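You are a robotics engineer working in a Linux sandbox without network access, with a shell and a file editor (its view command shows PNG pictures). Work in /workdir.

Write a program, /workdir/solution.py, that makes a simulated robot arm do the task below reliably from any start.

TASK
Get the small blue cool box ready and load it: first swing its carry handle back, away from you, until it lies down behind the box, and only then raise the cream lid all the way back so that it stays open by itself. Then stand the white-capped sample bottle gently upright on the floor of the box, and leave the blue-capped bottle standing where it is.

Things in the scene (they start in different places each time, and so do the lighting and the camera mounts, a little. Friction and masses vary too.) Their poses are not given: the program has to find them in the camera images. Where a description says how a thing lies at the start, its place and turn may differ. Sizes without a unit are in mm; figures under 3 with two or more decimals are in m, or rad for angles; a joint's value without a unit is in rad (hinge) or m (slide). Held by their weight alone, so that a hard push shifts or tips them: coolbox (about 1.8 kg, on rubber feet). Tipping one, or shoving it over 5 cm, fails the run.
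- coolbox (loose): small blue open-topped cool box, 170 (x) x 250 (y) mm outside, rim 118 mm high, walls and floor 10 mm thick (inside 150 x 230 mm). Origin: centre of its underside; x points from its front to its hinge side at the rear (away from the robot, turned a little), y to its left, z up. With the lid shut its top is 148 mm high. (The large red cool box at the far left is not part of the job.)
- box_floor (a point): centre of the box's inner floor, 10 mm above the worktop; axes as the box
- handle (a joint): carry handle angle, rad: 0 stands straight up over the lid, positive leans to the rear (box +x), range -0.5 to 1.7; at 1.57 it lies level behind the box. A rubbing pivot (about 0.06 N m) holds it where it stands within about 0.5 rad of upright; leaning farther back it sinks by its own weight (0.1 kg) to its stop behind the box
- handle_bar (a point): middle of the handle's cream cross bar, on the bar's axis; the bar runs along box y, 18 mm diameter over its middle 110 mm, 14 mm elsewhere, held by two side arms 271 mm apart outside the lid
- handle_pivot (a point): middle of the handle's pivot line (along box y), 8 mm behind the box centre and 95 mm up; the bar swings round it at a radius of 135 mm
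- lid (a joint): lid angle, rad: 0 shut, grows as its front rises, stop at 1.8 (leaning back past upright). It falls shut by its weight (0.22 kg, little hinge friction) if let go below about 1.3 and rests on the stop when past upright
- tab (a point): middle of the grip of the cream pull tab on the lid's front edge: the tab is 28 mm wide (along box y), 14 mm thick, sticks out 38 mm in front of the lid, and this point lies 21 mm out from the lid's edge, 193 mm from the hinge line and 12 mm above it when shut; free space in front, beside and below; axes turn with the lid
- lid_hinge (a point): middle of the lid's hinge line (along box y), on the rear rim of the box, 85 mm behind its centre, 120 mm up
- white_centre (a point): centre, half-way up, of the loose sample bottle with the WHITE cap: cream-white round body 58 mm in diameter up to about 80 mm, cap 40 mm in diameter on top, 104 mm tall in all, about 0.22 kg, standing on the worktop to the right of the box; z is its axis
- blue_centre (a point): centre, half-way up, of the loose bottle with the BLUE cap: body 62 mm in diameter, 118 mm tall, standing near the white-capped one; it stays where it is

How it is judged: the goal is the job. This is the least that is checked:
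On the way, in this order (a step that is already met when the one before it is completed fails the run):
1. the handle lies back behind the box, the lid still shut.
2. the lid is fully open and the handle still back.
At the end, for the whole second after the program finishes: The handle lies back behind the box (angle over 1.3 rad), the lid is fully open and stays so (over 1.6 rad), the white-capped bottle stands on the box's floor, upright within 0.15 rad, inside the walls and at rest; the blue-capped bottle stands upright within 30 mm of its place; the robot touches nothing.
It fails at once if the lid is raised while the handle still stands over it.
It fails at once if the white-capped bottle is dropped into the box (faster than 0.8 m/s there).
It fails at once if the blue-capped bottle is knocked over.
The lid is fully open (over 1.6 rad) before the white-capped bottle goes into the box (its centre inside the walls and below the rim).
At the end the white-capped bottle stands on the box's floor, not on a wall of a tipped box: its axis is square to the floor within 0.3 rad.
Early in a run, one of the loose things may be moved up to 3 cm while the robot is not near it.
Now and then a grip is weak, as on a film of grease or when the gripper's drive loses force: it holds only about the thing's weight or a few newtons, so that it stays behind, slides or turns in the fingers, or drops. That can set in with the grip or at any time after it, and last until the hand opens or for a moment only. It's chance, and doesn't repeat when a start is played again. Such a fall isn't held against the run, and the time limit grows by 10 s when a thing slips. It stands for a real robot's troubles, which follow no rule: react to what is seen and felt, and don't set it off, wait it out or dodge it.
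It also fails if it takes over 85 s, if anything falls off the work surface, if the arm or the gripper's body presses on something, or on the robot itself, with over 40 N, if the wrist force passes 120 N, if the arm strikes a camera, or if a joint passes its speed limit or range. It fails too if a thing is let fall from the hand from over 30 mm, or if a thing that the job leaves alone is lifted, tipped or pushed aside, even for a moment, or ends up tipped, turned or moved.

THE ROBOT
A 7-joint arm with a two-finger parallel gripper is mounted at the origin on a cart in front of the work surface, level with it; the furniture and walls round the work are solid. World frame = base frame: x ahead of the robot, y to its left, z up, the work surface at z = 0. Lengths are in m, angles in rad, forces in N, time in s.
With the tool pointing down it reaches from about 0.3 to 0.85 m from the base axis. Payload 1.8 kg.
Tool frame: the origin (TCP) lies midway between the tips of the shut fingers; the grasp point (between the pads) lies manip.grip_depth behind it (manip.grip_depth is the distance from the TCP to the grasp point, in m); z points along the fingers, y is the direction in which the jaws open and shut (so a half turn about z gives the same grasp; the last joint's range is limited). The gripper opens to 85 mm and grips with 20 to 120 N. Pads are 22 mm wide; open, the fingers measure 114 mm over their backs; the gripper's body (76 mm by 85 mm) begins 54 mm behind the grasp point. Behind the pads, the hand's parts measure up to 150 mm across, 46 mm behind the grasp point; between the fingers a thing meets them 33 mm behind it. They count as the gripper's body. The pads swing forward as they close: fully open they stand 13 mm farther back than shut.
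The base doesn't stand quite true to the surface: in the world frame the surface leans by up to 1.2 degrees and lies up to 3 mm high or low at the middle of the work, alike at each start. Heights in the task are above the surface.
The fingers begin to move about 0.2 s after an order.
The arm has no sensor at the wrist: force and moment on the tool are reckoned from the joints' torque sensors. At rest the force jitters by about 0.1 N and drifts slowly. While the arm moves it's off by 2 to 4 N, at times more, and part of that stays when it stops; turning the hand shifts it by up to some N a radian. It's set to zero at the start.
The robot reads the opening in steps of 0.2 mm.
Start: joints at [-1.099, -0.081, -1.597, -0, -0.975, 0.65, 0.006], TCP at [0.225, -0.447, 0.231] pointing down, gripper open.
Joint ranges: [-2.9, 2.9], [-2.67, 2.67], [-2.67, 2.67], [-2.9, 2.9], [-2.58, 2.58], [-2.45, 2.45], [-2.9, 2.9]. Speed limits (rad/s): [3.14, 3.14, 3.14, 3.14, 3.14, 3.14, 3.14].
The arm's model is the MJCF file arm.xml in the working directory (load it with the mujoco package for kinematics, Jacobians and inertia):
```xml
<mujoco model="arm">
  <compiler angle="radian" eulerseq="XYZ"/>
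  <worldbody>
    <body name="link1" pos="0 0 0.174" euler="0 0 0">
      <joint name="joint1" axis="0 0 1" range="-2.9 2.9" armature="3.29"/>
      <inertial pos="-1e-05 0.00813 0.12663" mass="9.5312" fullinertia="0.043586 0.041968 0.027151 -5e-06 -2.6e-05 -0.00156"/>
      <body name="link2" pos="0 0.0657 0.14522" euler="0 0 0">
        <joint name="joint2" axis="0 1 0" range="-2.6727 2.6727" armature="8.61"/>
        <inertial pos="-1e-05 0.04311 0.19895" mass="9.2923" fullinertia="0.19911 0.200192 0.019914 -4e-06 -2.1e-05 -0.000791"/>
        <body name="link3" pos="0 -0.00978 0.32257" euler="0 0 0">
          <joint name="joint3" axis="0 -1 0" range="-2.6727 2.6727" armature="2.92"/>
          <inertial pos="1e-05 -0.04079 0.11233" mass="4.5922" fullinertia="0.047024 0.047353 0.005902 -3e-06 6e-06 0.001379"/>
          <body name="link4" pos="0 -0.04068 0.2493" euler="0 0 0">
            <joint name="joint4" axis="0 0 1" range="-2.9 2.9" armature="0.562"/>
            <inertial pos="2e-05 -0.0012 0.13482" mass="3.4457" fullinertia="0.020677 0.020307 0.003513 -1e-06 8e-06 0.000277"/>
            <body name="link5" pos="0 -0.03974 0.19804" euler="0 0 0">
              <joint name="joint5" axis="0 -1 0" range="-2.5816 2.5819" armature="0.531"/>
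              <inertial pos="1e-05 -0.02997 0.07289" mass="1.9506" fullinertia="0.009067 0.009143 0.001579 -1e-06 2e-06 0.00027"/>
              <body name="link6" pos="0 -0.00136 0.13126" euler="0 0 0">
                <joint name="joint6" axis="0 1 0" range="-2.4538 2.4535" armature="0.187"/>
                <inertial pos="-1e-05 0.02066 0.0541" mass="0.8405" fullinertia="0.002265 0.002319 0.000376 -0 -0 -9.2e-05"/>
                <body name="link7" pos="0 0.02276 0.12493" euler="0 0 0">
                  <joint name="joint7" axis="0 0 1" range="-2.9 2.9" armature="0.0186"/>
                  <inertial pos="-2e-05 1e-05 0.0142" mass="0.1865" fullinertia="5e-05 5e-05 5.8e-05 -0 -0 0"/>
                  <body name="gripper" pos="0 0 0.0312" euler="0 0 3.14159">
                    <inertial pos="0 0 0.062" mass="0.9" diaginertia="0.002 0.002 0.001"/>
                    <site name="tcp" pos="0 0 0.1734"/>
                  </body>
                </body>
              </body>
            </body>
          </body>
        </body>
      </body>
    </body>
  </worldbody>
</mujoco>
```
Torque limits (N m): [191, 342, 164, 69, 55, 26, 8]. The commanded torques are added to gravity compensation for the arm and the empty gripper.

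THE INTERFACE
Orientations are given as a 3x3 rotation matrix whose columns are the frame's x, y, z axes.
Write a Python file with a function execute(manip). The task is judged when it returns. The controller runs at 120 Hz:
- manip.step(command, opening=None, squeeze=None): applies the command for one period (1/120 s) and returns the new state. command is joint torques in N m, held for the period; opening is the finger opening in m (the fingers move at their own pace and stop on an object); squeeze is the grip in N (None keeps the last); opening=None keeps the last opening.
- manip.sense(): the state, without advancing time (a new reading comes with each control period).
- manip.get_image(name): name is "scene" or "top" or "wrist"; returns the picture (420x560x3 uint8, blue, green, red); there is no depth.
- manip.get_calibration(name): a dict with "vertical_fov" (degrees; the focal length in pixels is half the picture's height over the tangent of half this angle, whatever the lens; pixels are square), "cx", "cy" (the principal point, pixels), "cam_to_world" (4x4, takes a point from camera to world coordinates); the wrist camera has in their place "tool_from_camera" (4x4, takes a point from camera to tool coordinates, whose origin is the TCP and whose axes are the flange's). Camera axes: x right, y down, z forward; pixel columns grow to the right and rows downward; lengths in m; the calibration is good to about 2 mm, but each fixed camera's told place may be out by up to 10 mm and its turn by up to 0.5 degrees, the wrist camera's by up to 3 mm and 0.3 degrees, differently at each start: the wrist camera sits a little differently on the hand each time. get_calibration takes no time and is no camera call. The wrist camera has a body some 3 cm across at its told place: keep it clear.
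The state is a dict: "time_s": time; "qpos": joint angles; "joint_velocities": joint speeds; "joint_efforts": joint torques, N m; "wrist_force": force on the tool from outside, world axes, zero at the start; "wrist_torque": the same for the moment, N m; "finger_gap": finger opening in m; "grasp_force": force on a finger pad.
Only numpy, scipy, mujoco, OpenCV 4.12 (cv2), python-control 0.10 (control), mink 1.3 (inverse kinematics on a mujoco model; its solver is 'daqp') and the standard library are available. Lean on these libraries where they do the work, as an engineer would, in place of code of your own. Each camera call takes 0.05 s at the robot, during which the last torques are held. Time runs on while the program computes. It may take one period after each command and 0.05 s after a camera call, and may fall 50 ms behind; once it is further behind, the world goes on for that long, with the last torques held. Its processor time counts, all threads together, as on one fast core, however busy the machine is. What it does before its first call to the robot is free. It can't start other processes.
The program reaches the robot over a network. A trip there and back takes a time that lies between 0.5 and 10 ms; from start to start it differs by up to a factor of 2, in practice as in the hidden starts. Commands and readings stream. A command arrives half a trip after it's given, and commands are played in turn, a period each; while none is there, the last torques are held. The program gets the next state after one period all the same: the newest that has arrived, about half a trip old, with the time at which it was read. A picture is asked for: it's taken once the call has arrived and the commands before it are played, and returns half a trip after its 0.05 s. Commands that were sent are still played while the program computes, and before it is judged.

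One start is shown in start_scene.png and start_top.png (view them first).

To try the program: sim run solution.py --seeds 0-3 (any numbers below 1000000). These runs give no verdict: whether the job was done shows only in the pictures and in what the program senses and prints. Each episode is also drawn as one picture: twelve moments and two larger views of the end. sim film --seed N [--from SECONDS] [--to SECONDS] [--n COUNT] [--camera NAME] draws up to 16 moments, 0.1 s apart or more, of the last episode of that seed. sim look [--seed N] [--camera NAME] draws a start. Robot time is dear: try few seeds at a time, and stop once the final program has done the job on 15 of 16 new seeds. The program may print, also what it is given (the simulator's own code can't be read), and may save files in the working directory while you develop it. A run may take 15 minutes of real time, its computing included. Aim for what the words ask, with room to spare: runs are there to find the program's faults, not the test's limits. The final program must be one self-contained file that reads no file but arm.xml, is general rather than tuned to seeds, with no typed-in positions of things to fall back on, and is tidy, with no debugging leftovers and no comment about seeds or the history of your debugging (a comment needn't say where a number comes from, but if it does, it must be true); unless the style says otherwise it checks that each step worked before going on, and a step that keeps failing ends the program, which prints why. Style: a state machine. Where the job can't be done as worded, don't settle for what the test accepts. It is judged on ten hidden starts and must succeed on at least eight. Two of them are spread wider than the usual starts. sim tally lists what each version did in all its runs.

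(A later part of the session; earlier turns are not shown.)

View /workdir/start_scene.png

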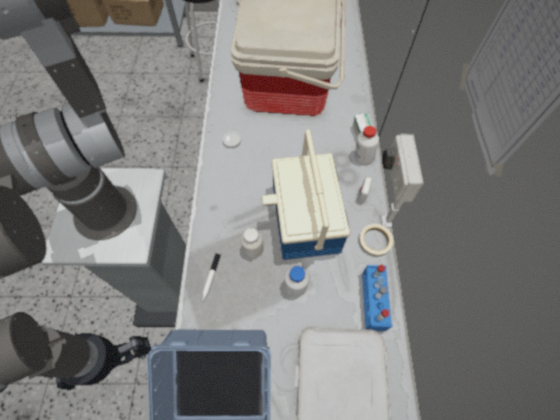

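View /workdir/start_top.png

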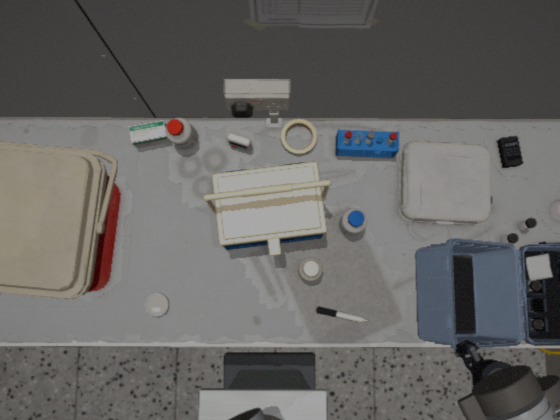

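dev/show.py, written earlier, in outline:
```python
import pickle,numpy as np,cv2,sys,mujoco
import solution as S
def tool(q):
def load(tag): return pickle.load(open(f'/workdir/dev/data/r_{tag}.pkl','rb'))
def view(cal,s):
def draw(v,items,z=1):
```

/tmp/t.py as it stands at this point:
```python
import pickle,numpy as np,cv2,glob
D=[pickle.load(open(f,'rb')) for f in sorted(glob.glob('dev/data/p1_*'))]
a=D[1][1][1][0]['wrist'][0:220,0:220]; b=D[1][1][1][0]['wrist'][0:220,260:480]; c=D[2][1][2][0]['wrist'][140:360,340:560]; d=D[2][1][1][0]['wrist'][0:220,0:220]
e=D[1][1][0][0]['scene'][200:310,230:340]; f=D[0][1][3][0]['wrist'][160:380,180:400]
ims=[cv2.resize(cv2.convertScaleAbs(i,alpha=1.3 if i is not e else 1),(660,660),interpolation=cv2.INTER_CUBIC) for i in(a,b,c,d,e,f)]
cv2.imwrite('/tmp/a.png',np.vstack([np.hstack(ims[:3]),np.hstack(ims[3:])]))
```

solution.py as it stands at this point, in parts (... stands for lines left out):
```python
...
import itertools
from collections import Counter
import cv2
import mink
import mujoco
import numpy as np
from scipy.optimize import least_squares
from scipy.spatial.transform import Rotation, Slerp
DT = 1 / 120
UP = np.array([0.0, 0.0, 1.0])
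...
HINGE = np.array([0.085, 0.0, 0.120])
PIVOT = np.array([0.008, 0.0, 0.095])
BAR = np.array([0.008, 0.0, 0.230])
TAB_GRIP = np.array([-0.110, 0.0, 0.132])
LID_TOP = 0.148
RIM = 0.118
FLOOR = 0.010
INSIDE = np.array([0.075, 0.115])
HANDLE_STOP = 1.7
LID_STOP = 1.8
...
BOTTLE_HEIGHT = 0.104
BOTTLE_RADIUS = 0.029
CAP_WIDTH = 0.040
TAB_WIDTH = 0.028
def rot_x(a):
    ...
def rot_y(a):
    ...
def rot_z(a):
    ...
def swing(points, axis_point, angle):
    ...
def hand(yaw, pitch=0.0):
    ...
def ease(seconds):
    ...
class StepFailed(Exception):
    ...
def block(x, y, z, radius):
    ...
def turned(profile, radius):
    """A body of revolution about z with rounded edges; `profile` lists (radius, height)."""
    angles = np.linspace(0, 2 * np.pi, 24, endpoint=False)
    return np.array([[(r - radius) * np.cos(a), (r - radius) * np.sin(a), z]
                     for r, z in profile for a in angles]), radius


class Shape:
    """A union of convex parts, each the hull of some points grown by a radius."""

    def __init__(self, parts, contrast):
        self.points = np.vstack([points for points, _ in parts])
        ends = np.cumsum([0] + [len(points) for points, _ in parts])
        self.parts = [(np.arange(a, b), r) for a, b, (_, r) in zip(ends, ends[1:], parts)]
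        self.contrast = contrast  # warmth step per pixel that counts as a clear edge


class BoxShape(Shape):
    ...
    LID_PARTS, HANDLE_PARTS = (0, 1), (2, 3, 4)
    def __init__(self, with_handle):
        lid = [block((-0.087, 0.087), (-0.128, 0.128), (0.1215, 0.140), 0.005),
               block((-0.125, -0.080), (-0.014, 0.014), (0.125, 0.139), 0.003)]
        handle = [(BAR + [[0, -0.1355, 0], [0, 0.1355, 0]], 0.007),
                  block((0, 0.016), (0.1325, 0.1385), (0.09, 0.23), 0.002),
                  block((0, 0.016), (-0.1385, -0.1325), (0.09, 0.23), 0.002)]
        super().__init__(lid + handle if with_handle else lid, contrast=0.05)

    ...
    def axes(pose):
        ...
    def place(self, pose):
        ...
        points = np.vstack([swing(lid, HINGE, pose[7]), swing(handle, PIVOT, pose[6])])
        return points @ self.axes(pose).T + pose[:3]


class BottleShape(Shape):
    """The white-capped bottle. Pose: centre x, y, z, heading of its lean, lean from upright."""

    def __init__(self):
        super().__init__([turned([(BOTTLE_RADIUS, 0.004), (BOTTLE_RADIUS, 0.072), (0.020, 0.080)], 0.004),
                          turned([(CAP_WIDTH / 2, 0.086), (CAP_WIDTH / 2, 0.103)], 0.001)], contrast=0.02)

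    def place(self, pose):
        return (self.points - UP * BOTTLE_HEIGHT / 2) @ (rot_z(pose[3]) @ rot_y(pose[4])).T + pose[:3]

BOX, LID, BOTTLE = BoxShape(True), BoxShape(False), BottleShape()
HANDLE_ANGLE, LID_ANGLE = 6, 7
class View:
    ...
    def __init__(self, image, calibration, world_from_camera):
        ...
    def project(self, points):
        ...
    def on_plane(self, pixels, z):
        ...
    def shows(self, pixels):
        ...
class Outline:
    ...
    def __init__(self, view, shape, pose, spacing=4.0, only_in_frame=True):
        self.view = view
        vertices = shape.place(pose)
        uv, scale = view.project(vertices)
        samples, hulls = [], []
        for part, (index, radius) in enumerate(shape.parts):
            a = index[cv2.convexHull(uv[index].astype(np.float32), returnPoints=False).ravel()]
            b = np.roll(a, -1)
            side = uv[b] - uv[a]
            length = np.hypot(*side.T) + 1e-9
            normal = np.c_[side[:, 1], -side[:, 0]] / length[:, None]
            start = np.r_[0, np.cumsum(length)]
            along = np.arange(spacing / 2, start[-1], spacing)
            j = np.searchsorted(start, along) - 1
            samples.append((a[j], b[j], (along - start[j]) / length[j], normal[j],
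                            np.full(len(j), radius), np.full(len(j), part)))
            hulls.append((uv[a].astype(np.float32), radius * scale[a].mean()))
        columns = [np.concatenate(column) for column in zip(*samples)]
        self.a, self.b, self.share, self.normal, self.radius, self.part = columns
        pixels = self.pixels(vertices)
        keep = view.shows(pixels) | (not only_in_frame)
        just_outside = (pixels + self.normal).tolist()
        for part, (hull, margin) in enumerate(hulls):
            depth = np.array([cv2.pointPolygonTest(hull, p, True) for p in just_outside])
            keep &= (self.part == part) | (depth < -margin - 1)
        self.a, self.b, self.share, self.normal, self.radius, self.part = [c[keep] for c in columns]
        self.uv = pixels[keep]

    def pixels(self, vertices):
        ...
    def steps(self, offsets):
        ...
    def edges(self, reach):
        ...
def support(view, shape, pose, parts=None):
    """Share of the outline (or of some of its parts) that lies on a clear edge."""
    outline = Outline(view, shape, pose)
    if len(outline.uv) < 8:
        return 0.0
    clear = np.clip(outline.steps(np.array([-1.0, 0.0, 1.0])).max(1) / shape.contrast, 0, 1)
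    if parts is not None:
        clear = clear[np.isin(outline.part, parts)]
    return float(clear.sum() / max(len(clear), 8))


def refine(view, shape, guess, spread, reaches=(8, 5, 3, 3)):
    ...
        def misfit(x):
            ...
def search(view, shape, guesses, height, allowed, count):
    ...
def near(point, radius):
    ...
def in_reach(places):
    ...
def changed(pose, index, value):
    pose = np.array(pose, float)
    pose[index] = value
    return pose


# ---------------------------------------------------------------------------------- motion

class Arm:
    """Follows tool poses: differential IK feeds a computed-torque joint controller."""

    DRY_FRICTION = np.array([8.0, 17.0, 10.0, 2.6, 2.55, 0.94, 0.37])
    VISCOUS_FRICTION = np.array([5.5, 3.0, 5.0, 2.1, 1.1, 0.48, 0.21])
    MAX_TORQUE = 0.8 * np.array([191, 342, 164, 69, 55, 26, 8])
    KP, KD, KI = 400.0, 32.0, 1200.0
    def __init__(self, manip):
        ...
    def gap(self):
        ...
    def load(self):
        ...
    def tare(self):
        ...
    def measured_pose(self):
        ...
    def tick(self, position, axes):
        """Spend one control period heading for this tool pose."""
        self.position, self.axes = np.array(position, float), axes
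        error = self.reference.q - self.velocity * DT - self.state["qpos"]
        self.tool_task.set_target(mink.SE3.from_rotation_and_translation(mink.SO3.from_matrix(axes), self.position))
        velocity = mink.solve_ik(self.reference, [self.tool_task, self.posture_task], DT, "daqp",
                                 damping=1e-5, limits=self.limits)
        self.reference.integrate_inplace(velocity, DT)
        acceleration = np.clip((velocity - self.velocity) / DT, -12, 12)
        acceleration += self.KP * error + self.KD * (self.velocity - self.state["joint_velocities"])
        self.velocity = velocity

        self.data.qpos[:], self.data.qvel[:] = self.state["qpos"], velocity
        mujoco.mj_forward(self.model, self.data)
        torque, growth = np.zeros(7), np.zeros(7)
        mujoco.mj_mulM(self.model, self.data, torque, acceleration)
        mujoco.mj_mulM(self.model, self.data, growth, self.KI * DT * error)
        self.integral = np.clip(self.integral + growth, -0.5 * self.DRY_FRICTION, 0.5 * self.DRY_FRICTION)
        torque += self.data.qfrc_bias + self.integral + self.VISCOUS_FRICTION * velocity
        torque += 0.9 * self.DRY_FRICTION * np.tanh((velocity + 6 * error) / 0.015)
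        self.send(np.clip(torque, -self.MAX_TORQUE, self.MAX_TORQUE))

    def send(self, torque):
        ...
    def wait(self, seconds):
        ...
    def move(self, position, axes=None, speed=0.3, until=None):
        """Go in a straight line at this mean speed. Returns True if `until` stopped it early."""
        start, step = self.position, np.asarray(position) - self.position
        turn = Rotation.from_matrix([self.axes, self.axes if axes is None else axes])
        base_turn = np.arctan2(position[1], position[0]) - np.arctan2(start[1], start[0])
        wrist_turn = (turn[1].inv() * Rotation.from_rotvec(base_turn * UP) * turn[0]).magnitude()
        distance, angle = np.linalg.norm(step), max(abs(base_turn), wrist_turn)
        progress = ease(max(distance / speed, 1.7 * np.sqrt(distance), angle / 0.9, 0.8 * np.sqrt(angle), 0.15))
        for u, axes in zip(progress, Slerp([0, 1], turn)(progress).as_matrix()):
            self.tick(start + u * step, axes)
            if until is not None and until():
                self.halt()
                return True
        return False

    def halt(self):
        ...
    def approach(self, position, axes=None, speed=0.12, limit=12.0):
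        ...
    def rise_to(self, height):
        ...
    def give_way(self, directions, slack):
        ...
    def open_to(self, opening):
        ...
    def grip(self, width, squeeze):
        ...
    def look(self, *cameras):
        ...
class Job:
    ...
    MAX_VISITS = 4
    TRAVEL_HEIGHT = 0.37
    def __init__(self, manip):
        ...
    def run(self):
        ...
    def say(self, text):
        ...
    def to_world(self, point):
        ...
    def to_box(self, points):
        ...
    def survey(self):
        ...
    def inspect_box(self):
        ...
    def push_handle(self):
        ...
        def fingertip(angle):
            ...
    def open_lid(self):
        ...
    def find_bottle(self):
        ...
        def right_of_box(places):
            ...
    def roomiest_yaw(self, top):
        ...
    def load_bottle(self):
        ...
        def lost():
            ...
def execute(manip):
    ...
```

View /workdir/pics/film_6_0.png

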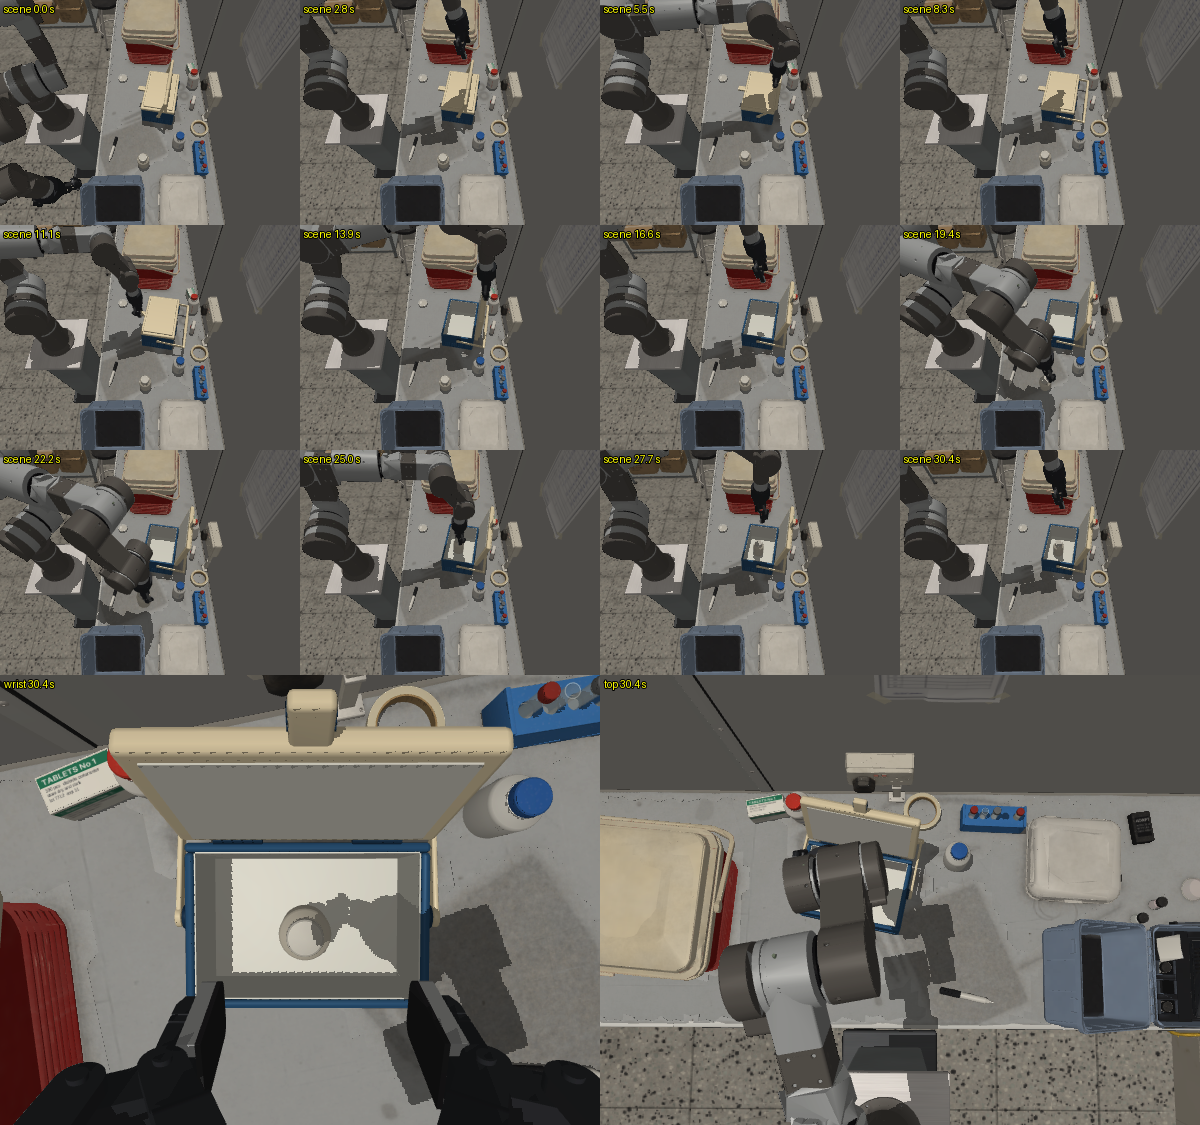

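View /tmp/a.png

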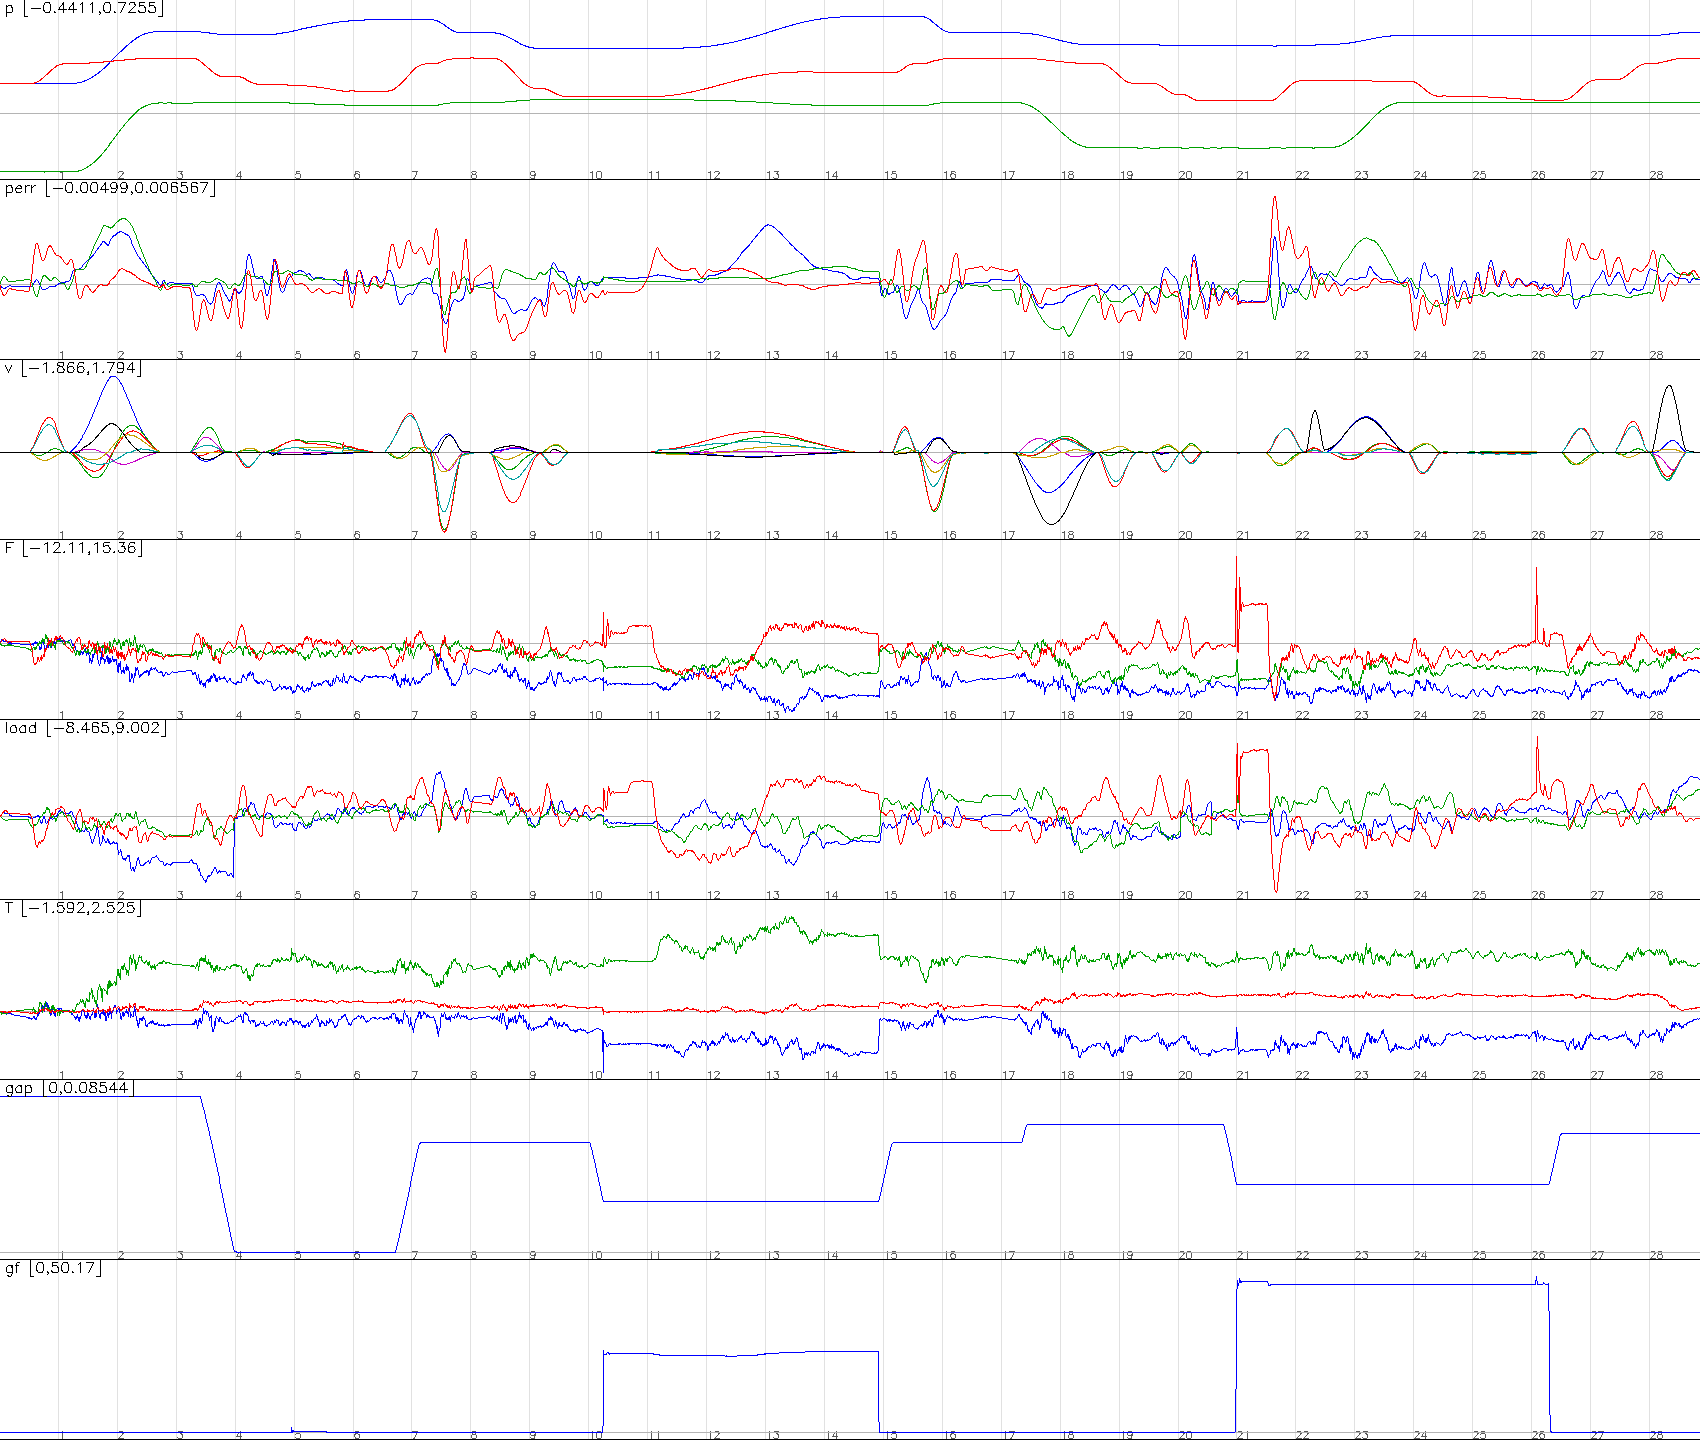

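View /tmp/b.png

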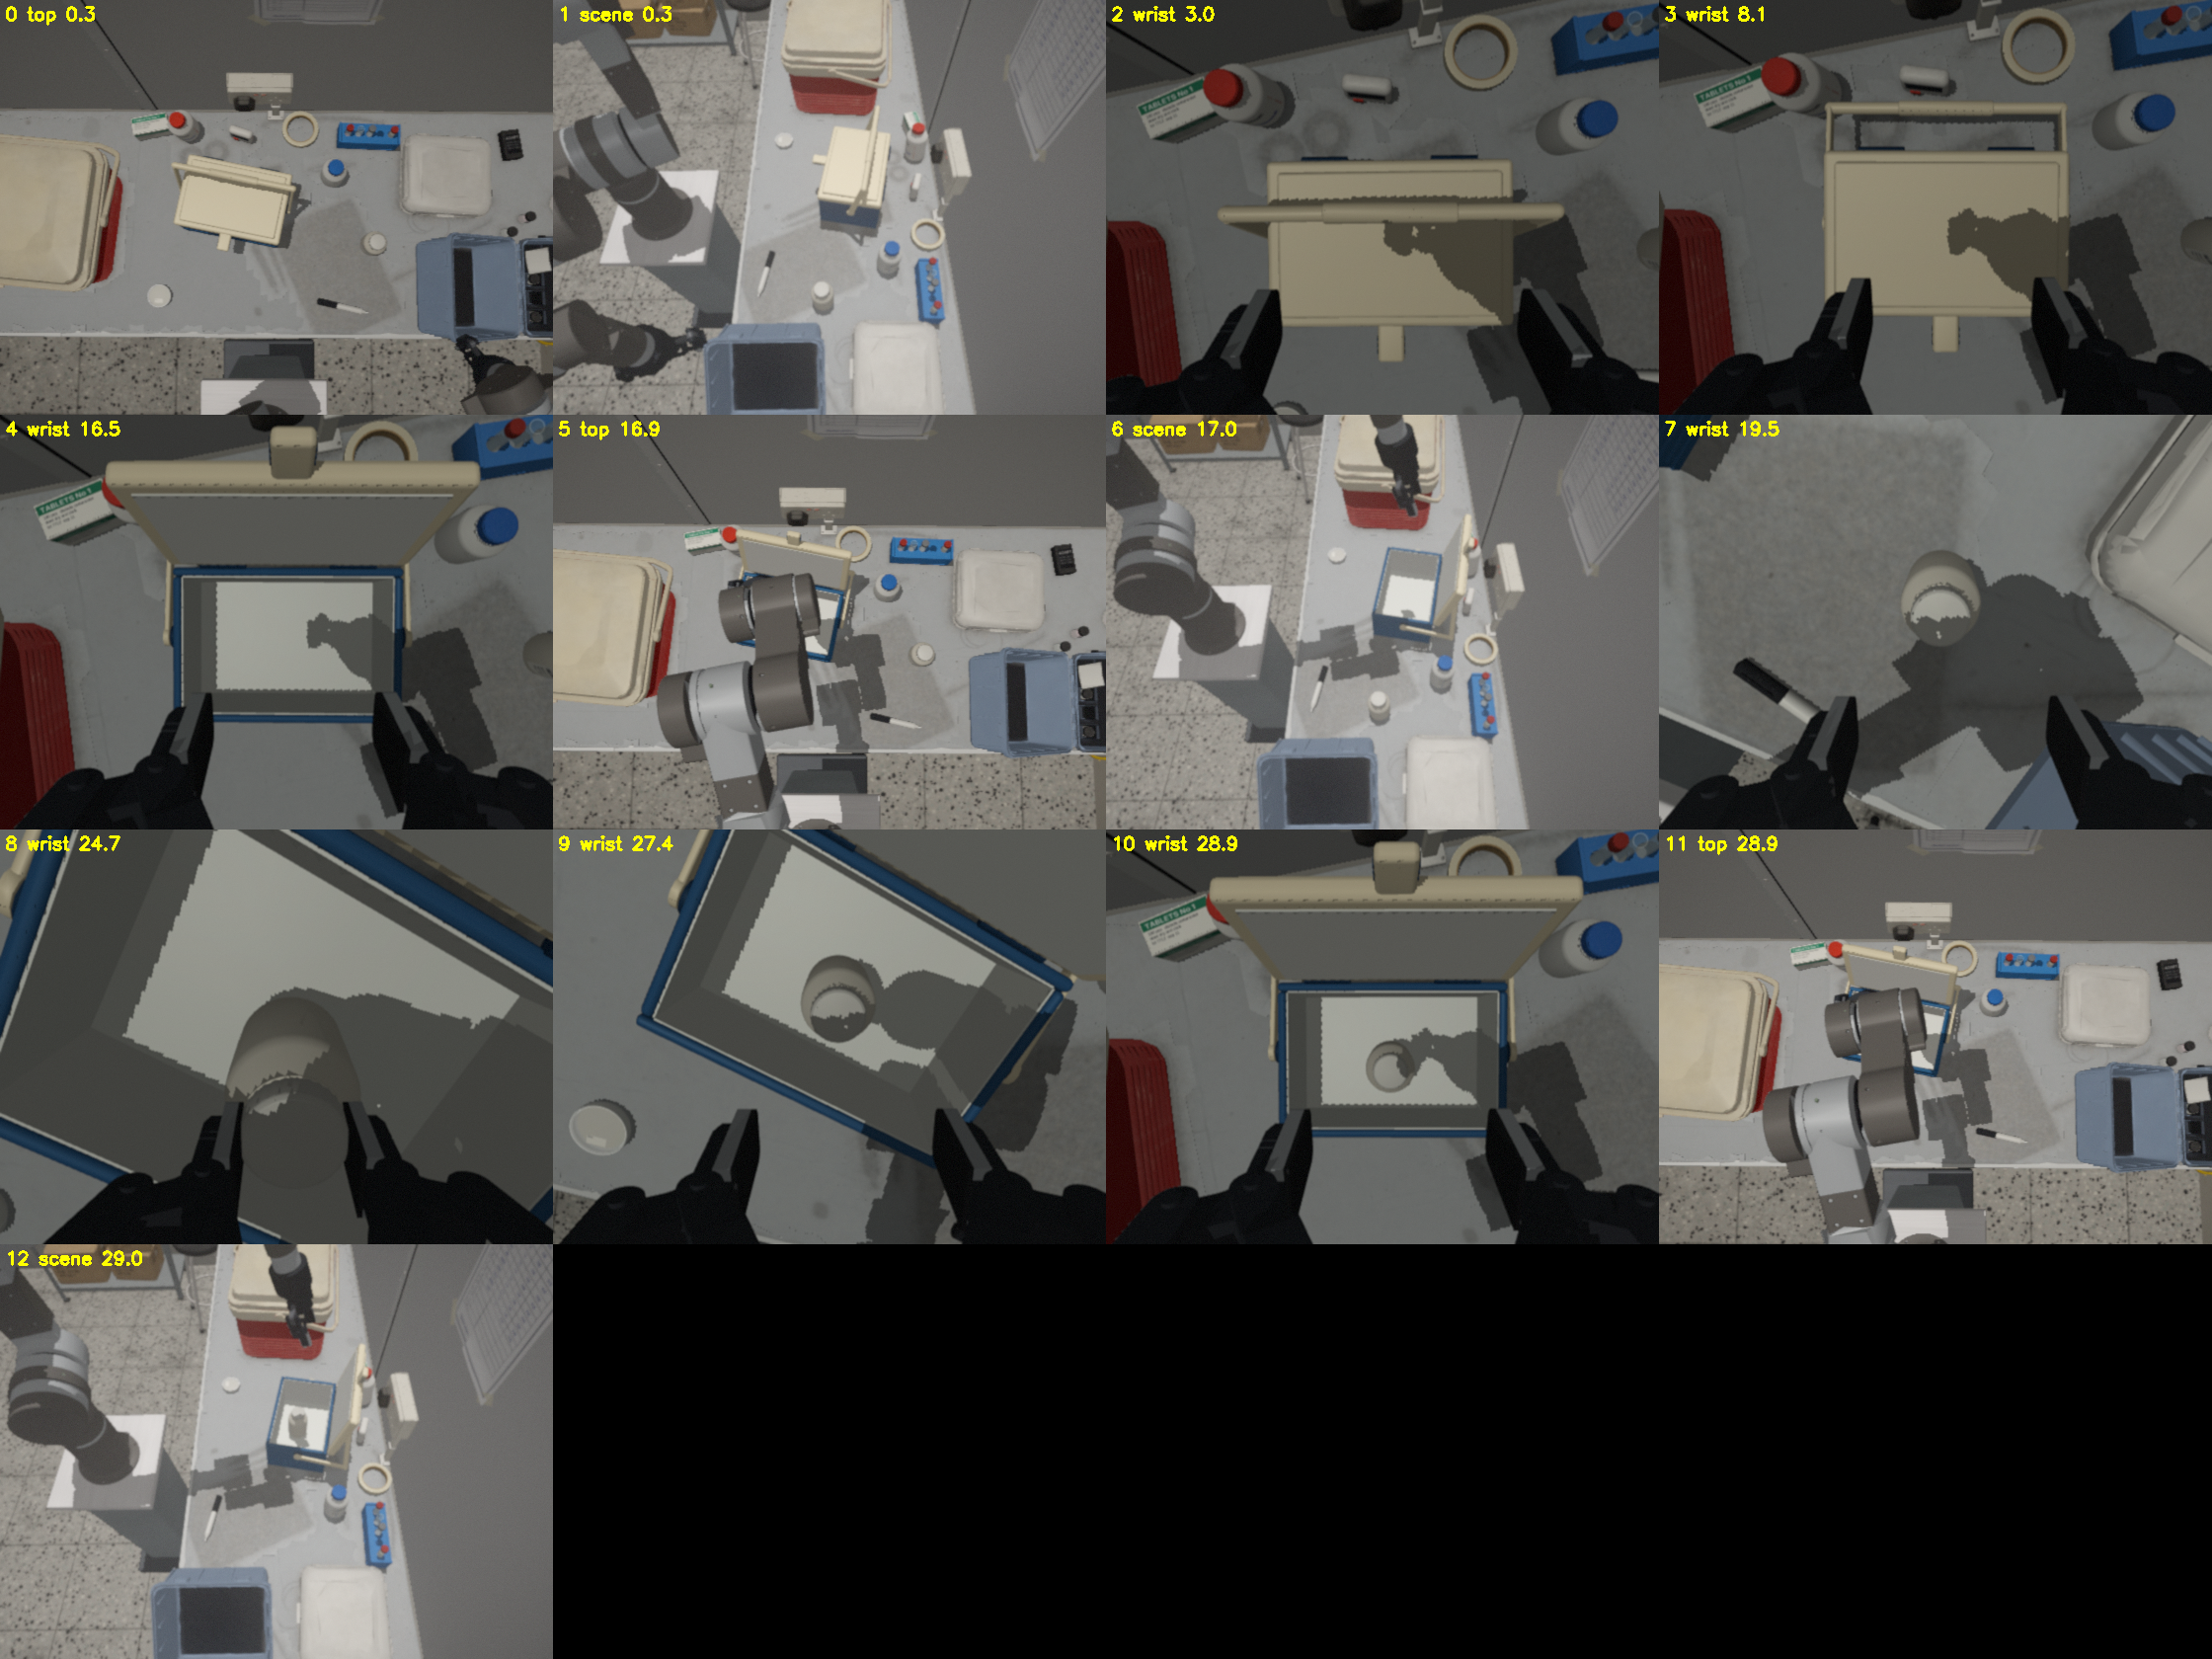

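```bash
cd /workdir; cat > /tmp/t.py <<'E'
import sys; sys.path.insert(0,'dev')
from show import *
np.set_printoptions(precision=4,suppress=True,linewidth=200)
cal,shots,log=load('58002'); box=shots[7]['box']; R=S.BOX.axes(box)
inb=np.r_[R@[-.01,0,.062]+box[:3],0,0]; b=shots[8]['bottle']
ims=[];ws=[]
for i,p in [(5,b),(6,b),(7,b),(8,inb+[0,0,.03,0,0]),(9,inb),(10,inb)]:
    v=view(cal,shots[i]); q=S.refine(v,S.BOTTLE,p,[.01,.01,0,0,0]); print(i,q,q-p,S.support(v,S.BOTTLE,q), S.refine(v,S.BOTTLE,q,[.01,.01,.01,0,0])-q)
    u,s=v.project(q[:3]); h=int(s*.06); u=u.astype(int); z=max(1,200//h)
    c=lambda im,z:cv2.resize(cv2.getRectSubPix(im,(2*h*z,2*h*z),((u[0]+.5)*z,(u[1]+.5)*z)),(350,350))
    ims.append(c(draw(v,[(S.BOTTLE,q)],z),z)); v.im=cv2.cvtColor(np.clip(80+1000*v.warmth,0,255).astype(np.uint8),cv2.COLOR_GRAY2BGR); ws.append(c(draw(v,[],z),z))
sheet(ims+ws,'/tmp/a.png',6)
E
python /tmp/t.py
```

View /tmp/a.png

```text
5 [ 0.5088 -0.262   0.0567  0.      0.    ] [ 0.0049 -0.0001  0.      0.      0.    ] 0.8679459151353689 [ 0.0002 -0.0003 -0.0005  0.      0.    ]
6 [ 0.4989 -0.259   0.0567  0.      0.    ] [-0.0051  0.0029  0.      0.      0.    ] 0.580326926435464 [0.0003 0.0001 0.0007 0.     0.    ]
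7 [ 0.5033 -0.2626  0.0567  0.      0.    ] [-0.0007 -0.0007  0.      0.      0.    ] 0.7863134807561007 [-0.0005 -0.0001 -0.0034  0.      0.    ]
8 [0.5786 0.0797 0.0916 0.     0.    ] [-0.0011  0.0009  0.      0.      0.    ] 0.5012503047210891 [-0.0001 -0.0001 -0.0014  0.      0.    ]
9 [0.5764 0.0793 0.0616 0.     0.    ] [-0.0033  0.0004  0.      0.      0.    ] 0.5225156872840709 [-0.0008 -0.     -0.0066  0.      0.    ]
10 [0.5795 0.0817 0.0616 0.     0.    ] [-0.0002  0.0029  0.      0.      0.    ] 0.7354562083380516 [-0.0021  0.0001 -0.011   0.      0.    ]
```

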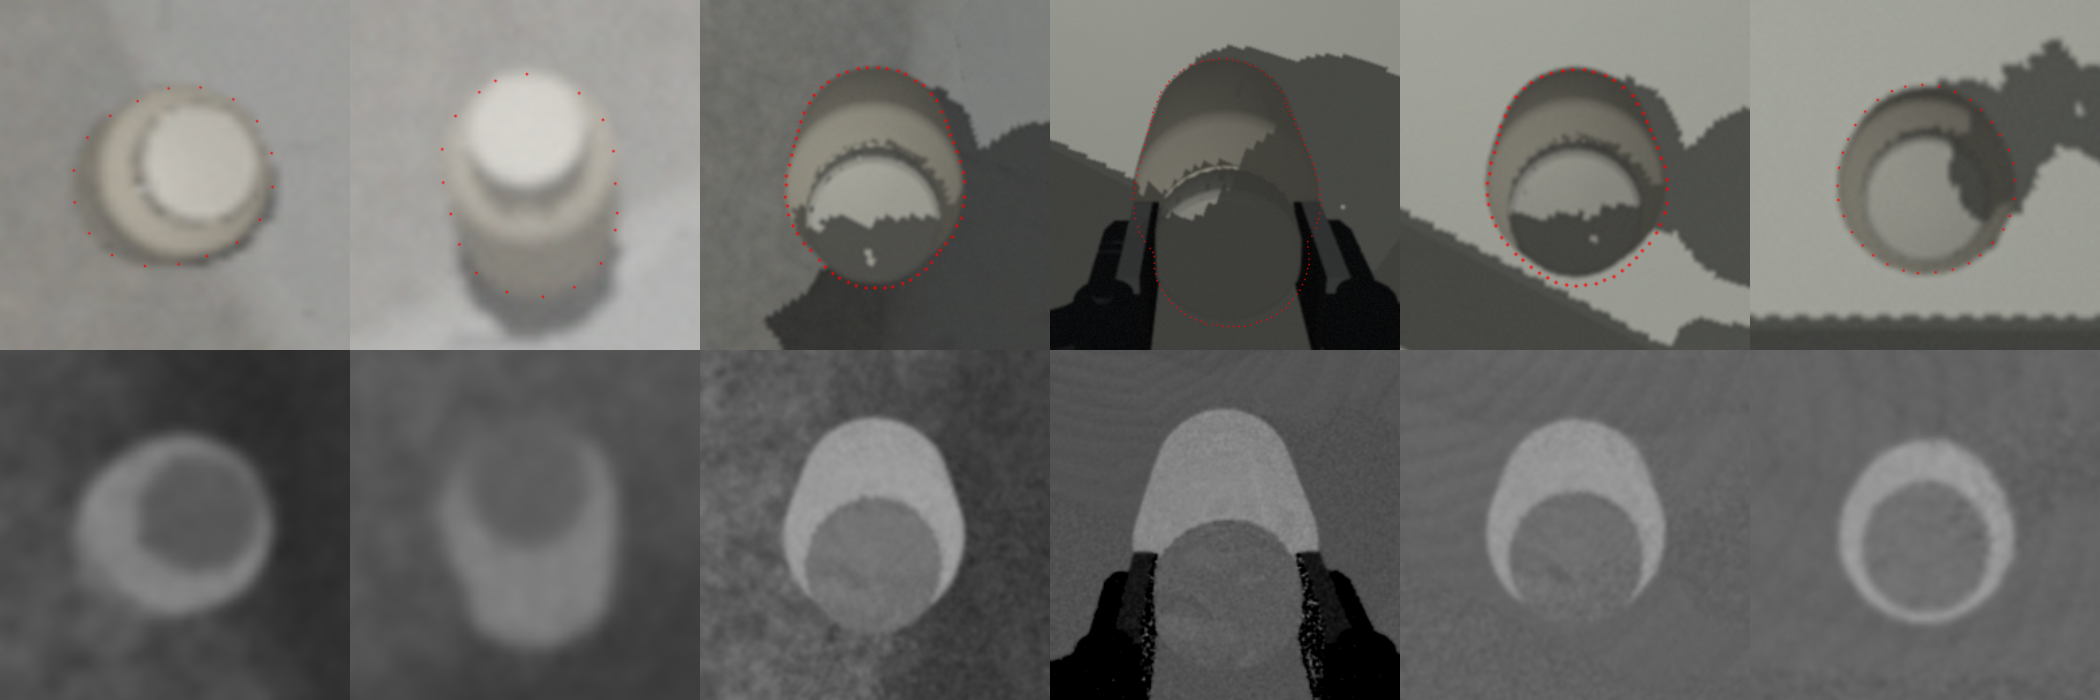

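```bash
cd /workdir; python - <<'E'
s=open('solution.py').read()
def rep(a,b):
    global s
    assert s.count(a)==1,a
    s=s.replace(a,b)
rep('''    """A union of convex parts, each the hull of some points grown by a radius."""

    def __init__(self, parts, contrast):''','''    """Convex parts, each the hull of some points grown by a radius, that look warm in a picture."""

    contrast = 0.05  # warmth step per pixel that counts as a clear edge
    warmth = (-np.inf, np.inf)  # range of warmth just inside the outline
    pale_part = None  # a part that is not warm and so cuts a hole in the others

    def __init__(self, parts):''')
rep('''        self.contrast = contrast  # warmth step per pixel that counts as a clear edge
''','')
rep("else lid, contrast=0.05)","else lid)")
rep('''    def __init__(self):
        super().__init__([turned(''','''    contrast, warmth, pale_part = 0.012, (0.0, 0.19), 1

    def __init__(self):
        super().__init__([turned(''')
rep("], contrast=0.02)","])")
rep('''        just_outside = (pixels + self.normal).tolist()
        for part, (hull, margin) in enumerate(hulls):
            depth = np.array([cv2.pointPolygonTest(hull, p, True) for p in just_outside])
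            keep &= (self.part == part) | (depth < -margin - 1)
''','''        pale = self.part == shape.pale_part
        for part, (hull, margin) in enumerate(hulls):
            depth = margin + np.array([cv2.pointPolygonTest(hull, p, True) for p in pixels.tolist()])
            keep &= (self.part == part) | np.where(pale, depth > 1.5, depth < -1.5)
        self.normal[pale] *= -1
        self.radius[pale] *= -1
''')
rep('''    if parts is not None:
''','''    inner = view.warmth[tuple(np.round(outline.uv - 2 * outline.normal).astype(int).T[::-1])]
    clear *= (inner > shape.warmth[0]) & (inner < shape.warmth[1])
    if parts is not None:
''')
rep("400.0, 32.0, 1200.0","280.0, 30.0, 900.0")
rep("velocity + 6 * error) / 0.015","velocity + 4 * error) / 0.02")
rep("1.7 * np.sqrt(distance), angle / 0.9, 0.8 * np.sqrt(angle), 0.15","2.1 * np.sqrt(distance), angle / 0.8, 1.2 * np.sqrt(angle), 0.15")
open('solution.py','w').write(s)
E
cat > /tmp/t2.py <<'E'
import sys,glob; sys.path.insert(0,'dev')
from show import *
from scipy.optimize import least_squares
np.set_printoptions(precision=4,suppress=True,linewidth=200)
cal,shots,log=load('58002'); box=shots[7]['box']; R=S.BOX.axes(box)
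inb=np.r_[R@[-.01,0,.062]+box[:3],0,0]; b=shots[8]['bottle']
V=[(view(cal,shots[i]),p) for i,p in [(7,b),(9,inb),(10,inb)]]
for f,ps in zip(sorted(glob.glob('dev/data/p1_*')),[[(1,.4928,-.2747)],[(1,.5722,-.2849)],[(1,.4966,-.1869),(2,.4966,-.1869)]]):
    c,sh,_=pickle.load(open(f,'rb'))
    for i,x,y in ps: V.append((view(c,dict(name='wrist',im=sh[i][0]['wrist'],st=sh[i][1])),np.array([x,y,.057,0,0])))
def mk(x):
    B=S.BottleShape(); S.Shape.__init__(B,[S.turned([(x[0],.004),(x[1],x[2]),(.020,x[3])],.004),S.turned([(x[6],x[4]),(x[6],x[5])],.001)]); return B
x0=np.r_[.029,.029,.072,.080,.086,.103,.02,np.concatenate([S.refine(v,S.BOTTLE,p,[.01,.01,0,0,0])[:2] for v,p in V])];x=x0.copy()
P=lambda x,k:np.r_[x[7+2*k:9+2*k],V[k][1][2:]]
for it in range(5):
    B=mk(x);O=[S.Outline(v,B,P(x,k),2) for k,(v,p) in enumerate(V)];E=[o.edges(3) for o in O]
    def res(x):
        B=mk(x);return np.concatenate([np.clip(g/.012,0,1)*((o.pixels(B.place(P(x,k)))-e)*o.normal).sum(1) for k,(o,(e,g)) in enumerate(zip(O,E))]+[(x-x0)[:7]/.002])
    r=least_squares(res,x,loss='soft_l1',f_scale=.5,x_scale='jac');x=r.x;print(x[:7],np.median(abs(r.fun)))
print([round(S.support(v,mk(x),P(x,k)),2) for k,(v,p) in enumerate(V)],x[7:]-x0[7:])
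E
python /tmp/t2.py
```

```text
[0.0292 0.0293 0.0672 0.08   0.0871 0.0965 0.0201] 0.161359191650665
[0.029  0.0293 0.0671 0.08   0.0884 0.095  0.0201] 0.19230106719750134
[0.0291 0.0293 0.0669 0.08   0.0878 0.0946 0.0201] 0.18237271358446516
[0.0291 0.0293 0.0668 0.08   0.0876 0.0949 0.0201] 0.18840368298518867
[0.0291 0.0294 0.0669 0.08   0.0879 0.0951 0.0201] 0.1781392246622071
[0.96, 0.95, 0.99, 0.95, 0.89, 0.95, 0.15] [ 0.     -0.0001  0.0002  0.0003 -0.001   0.     -0.0001 -0.0001  0.0002 -0.0003 -0.0007  0.      0.0012 -0.0013]
```

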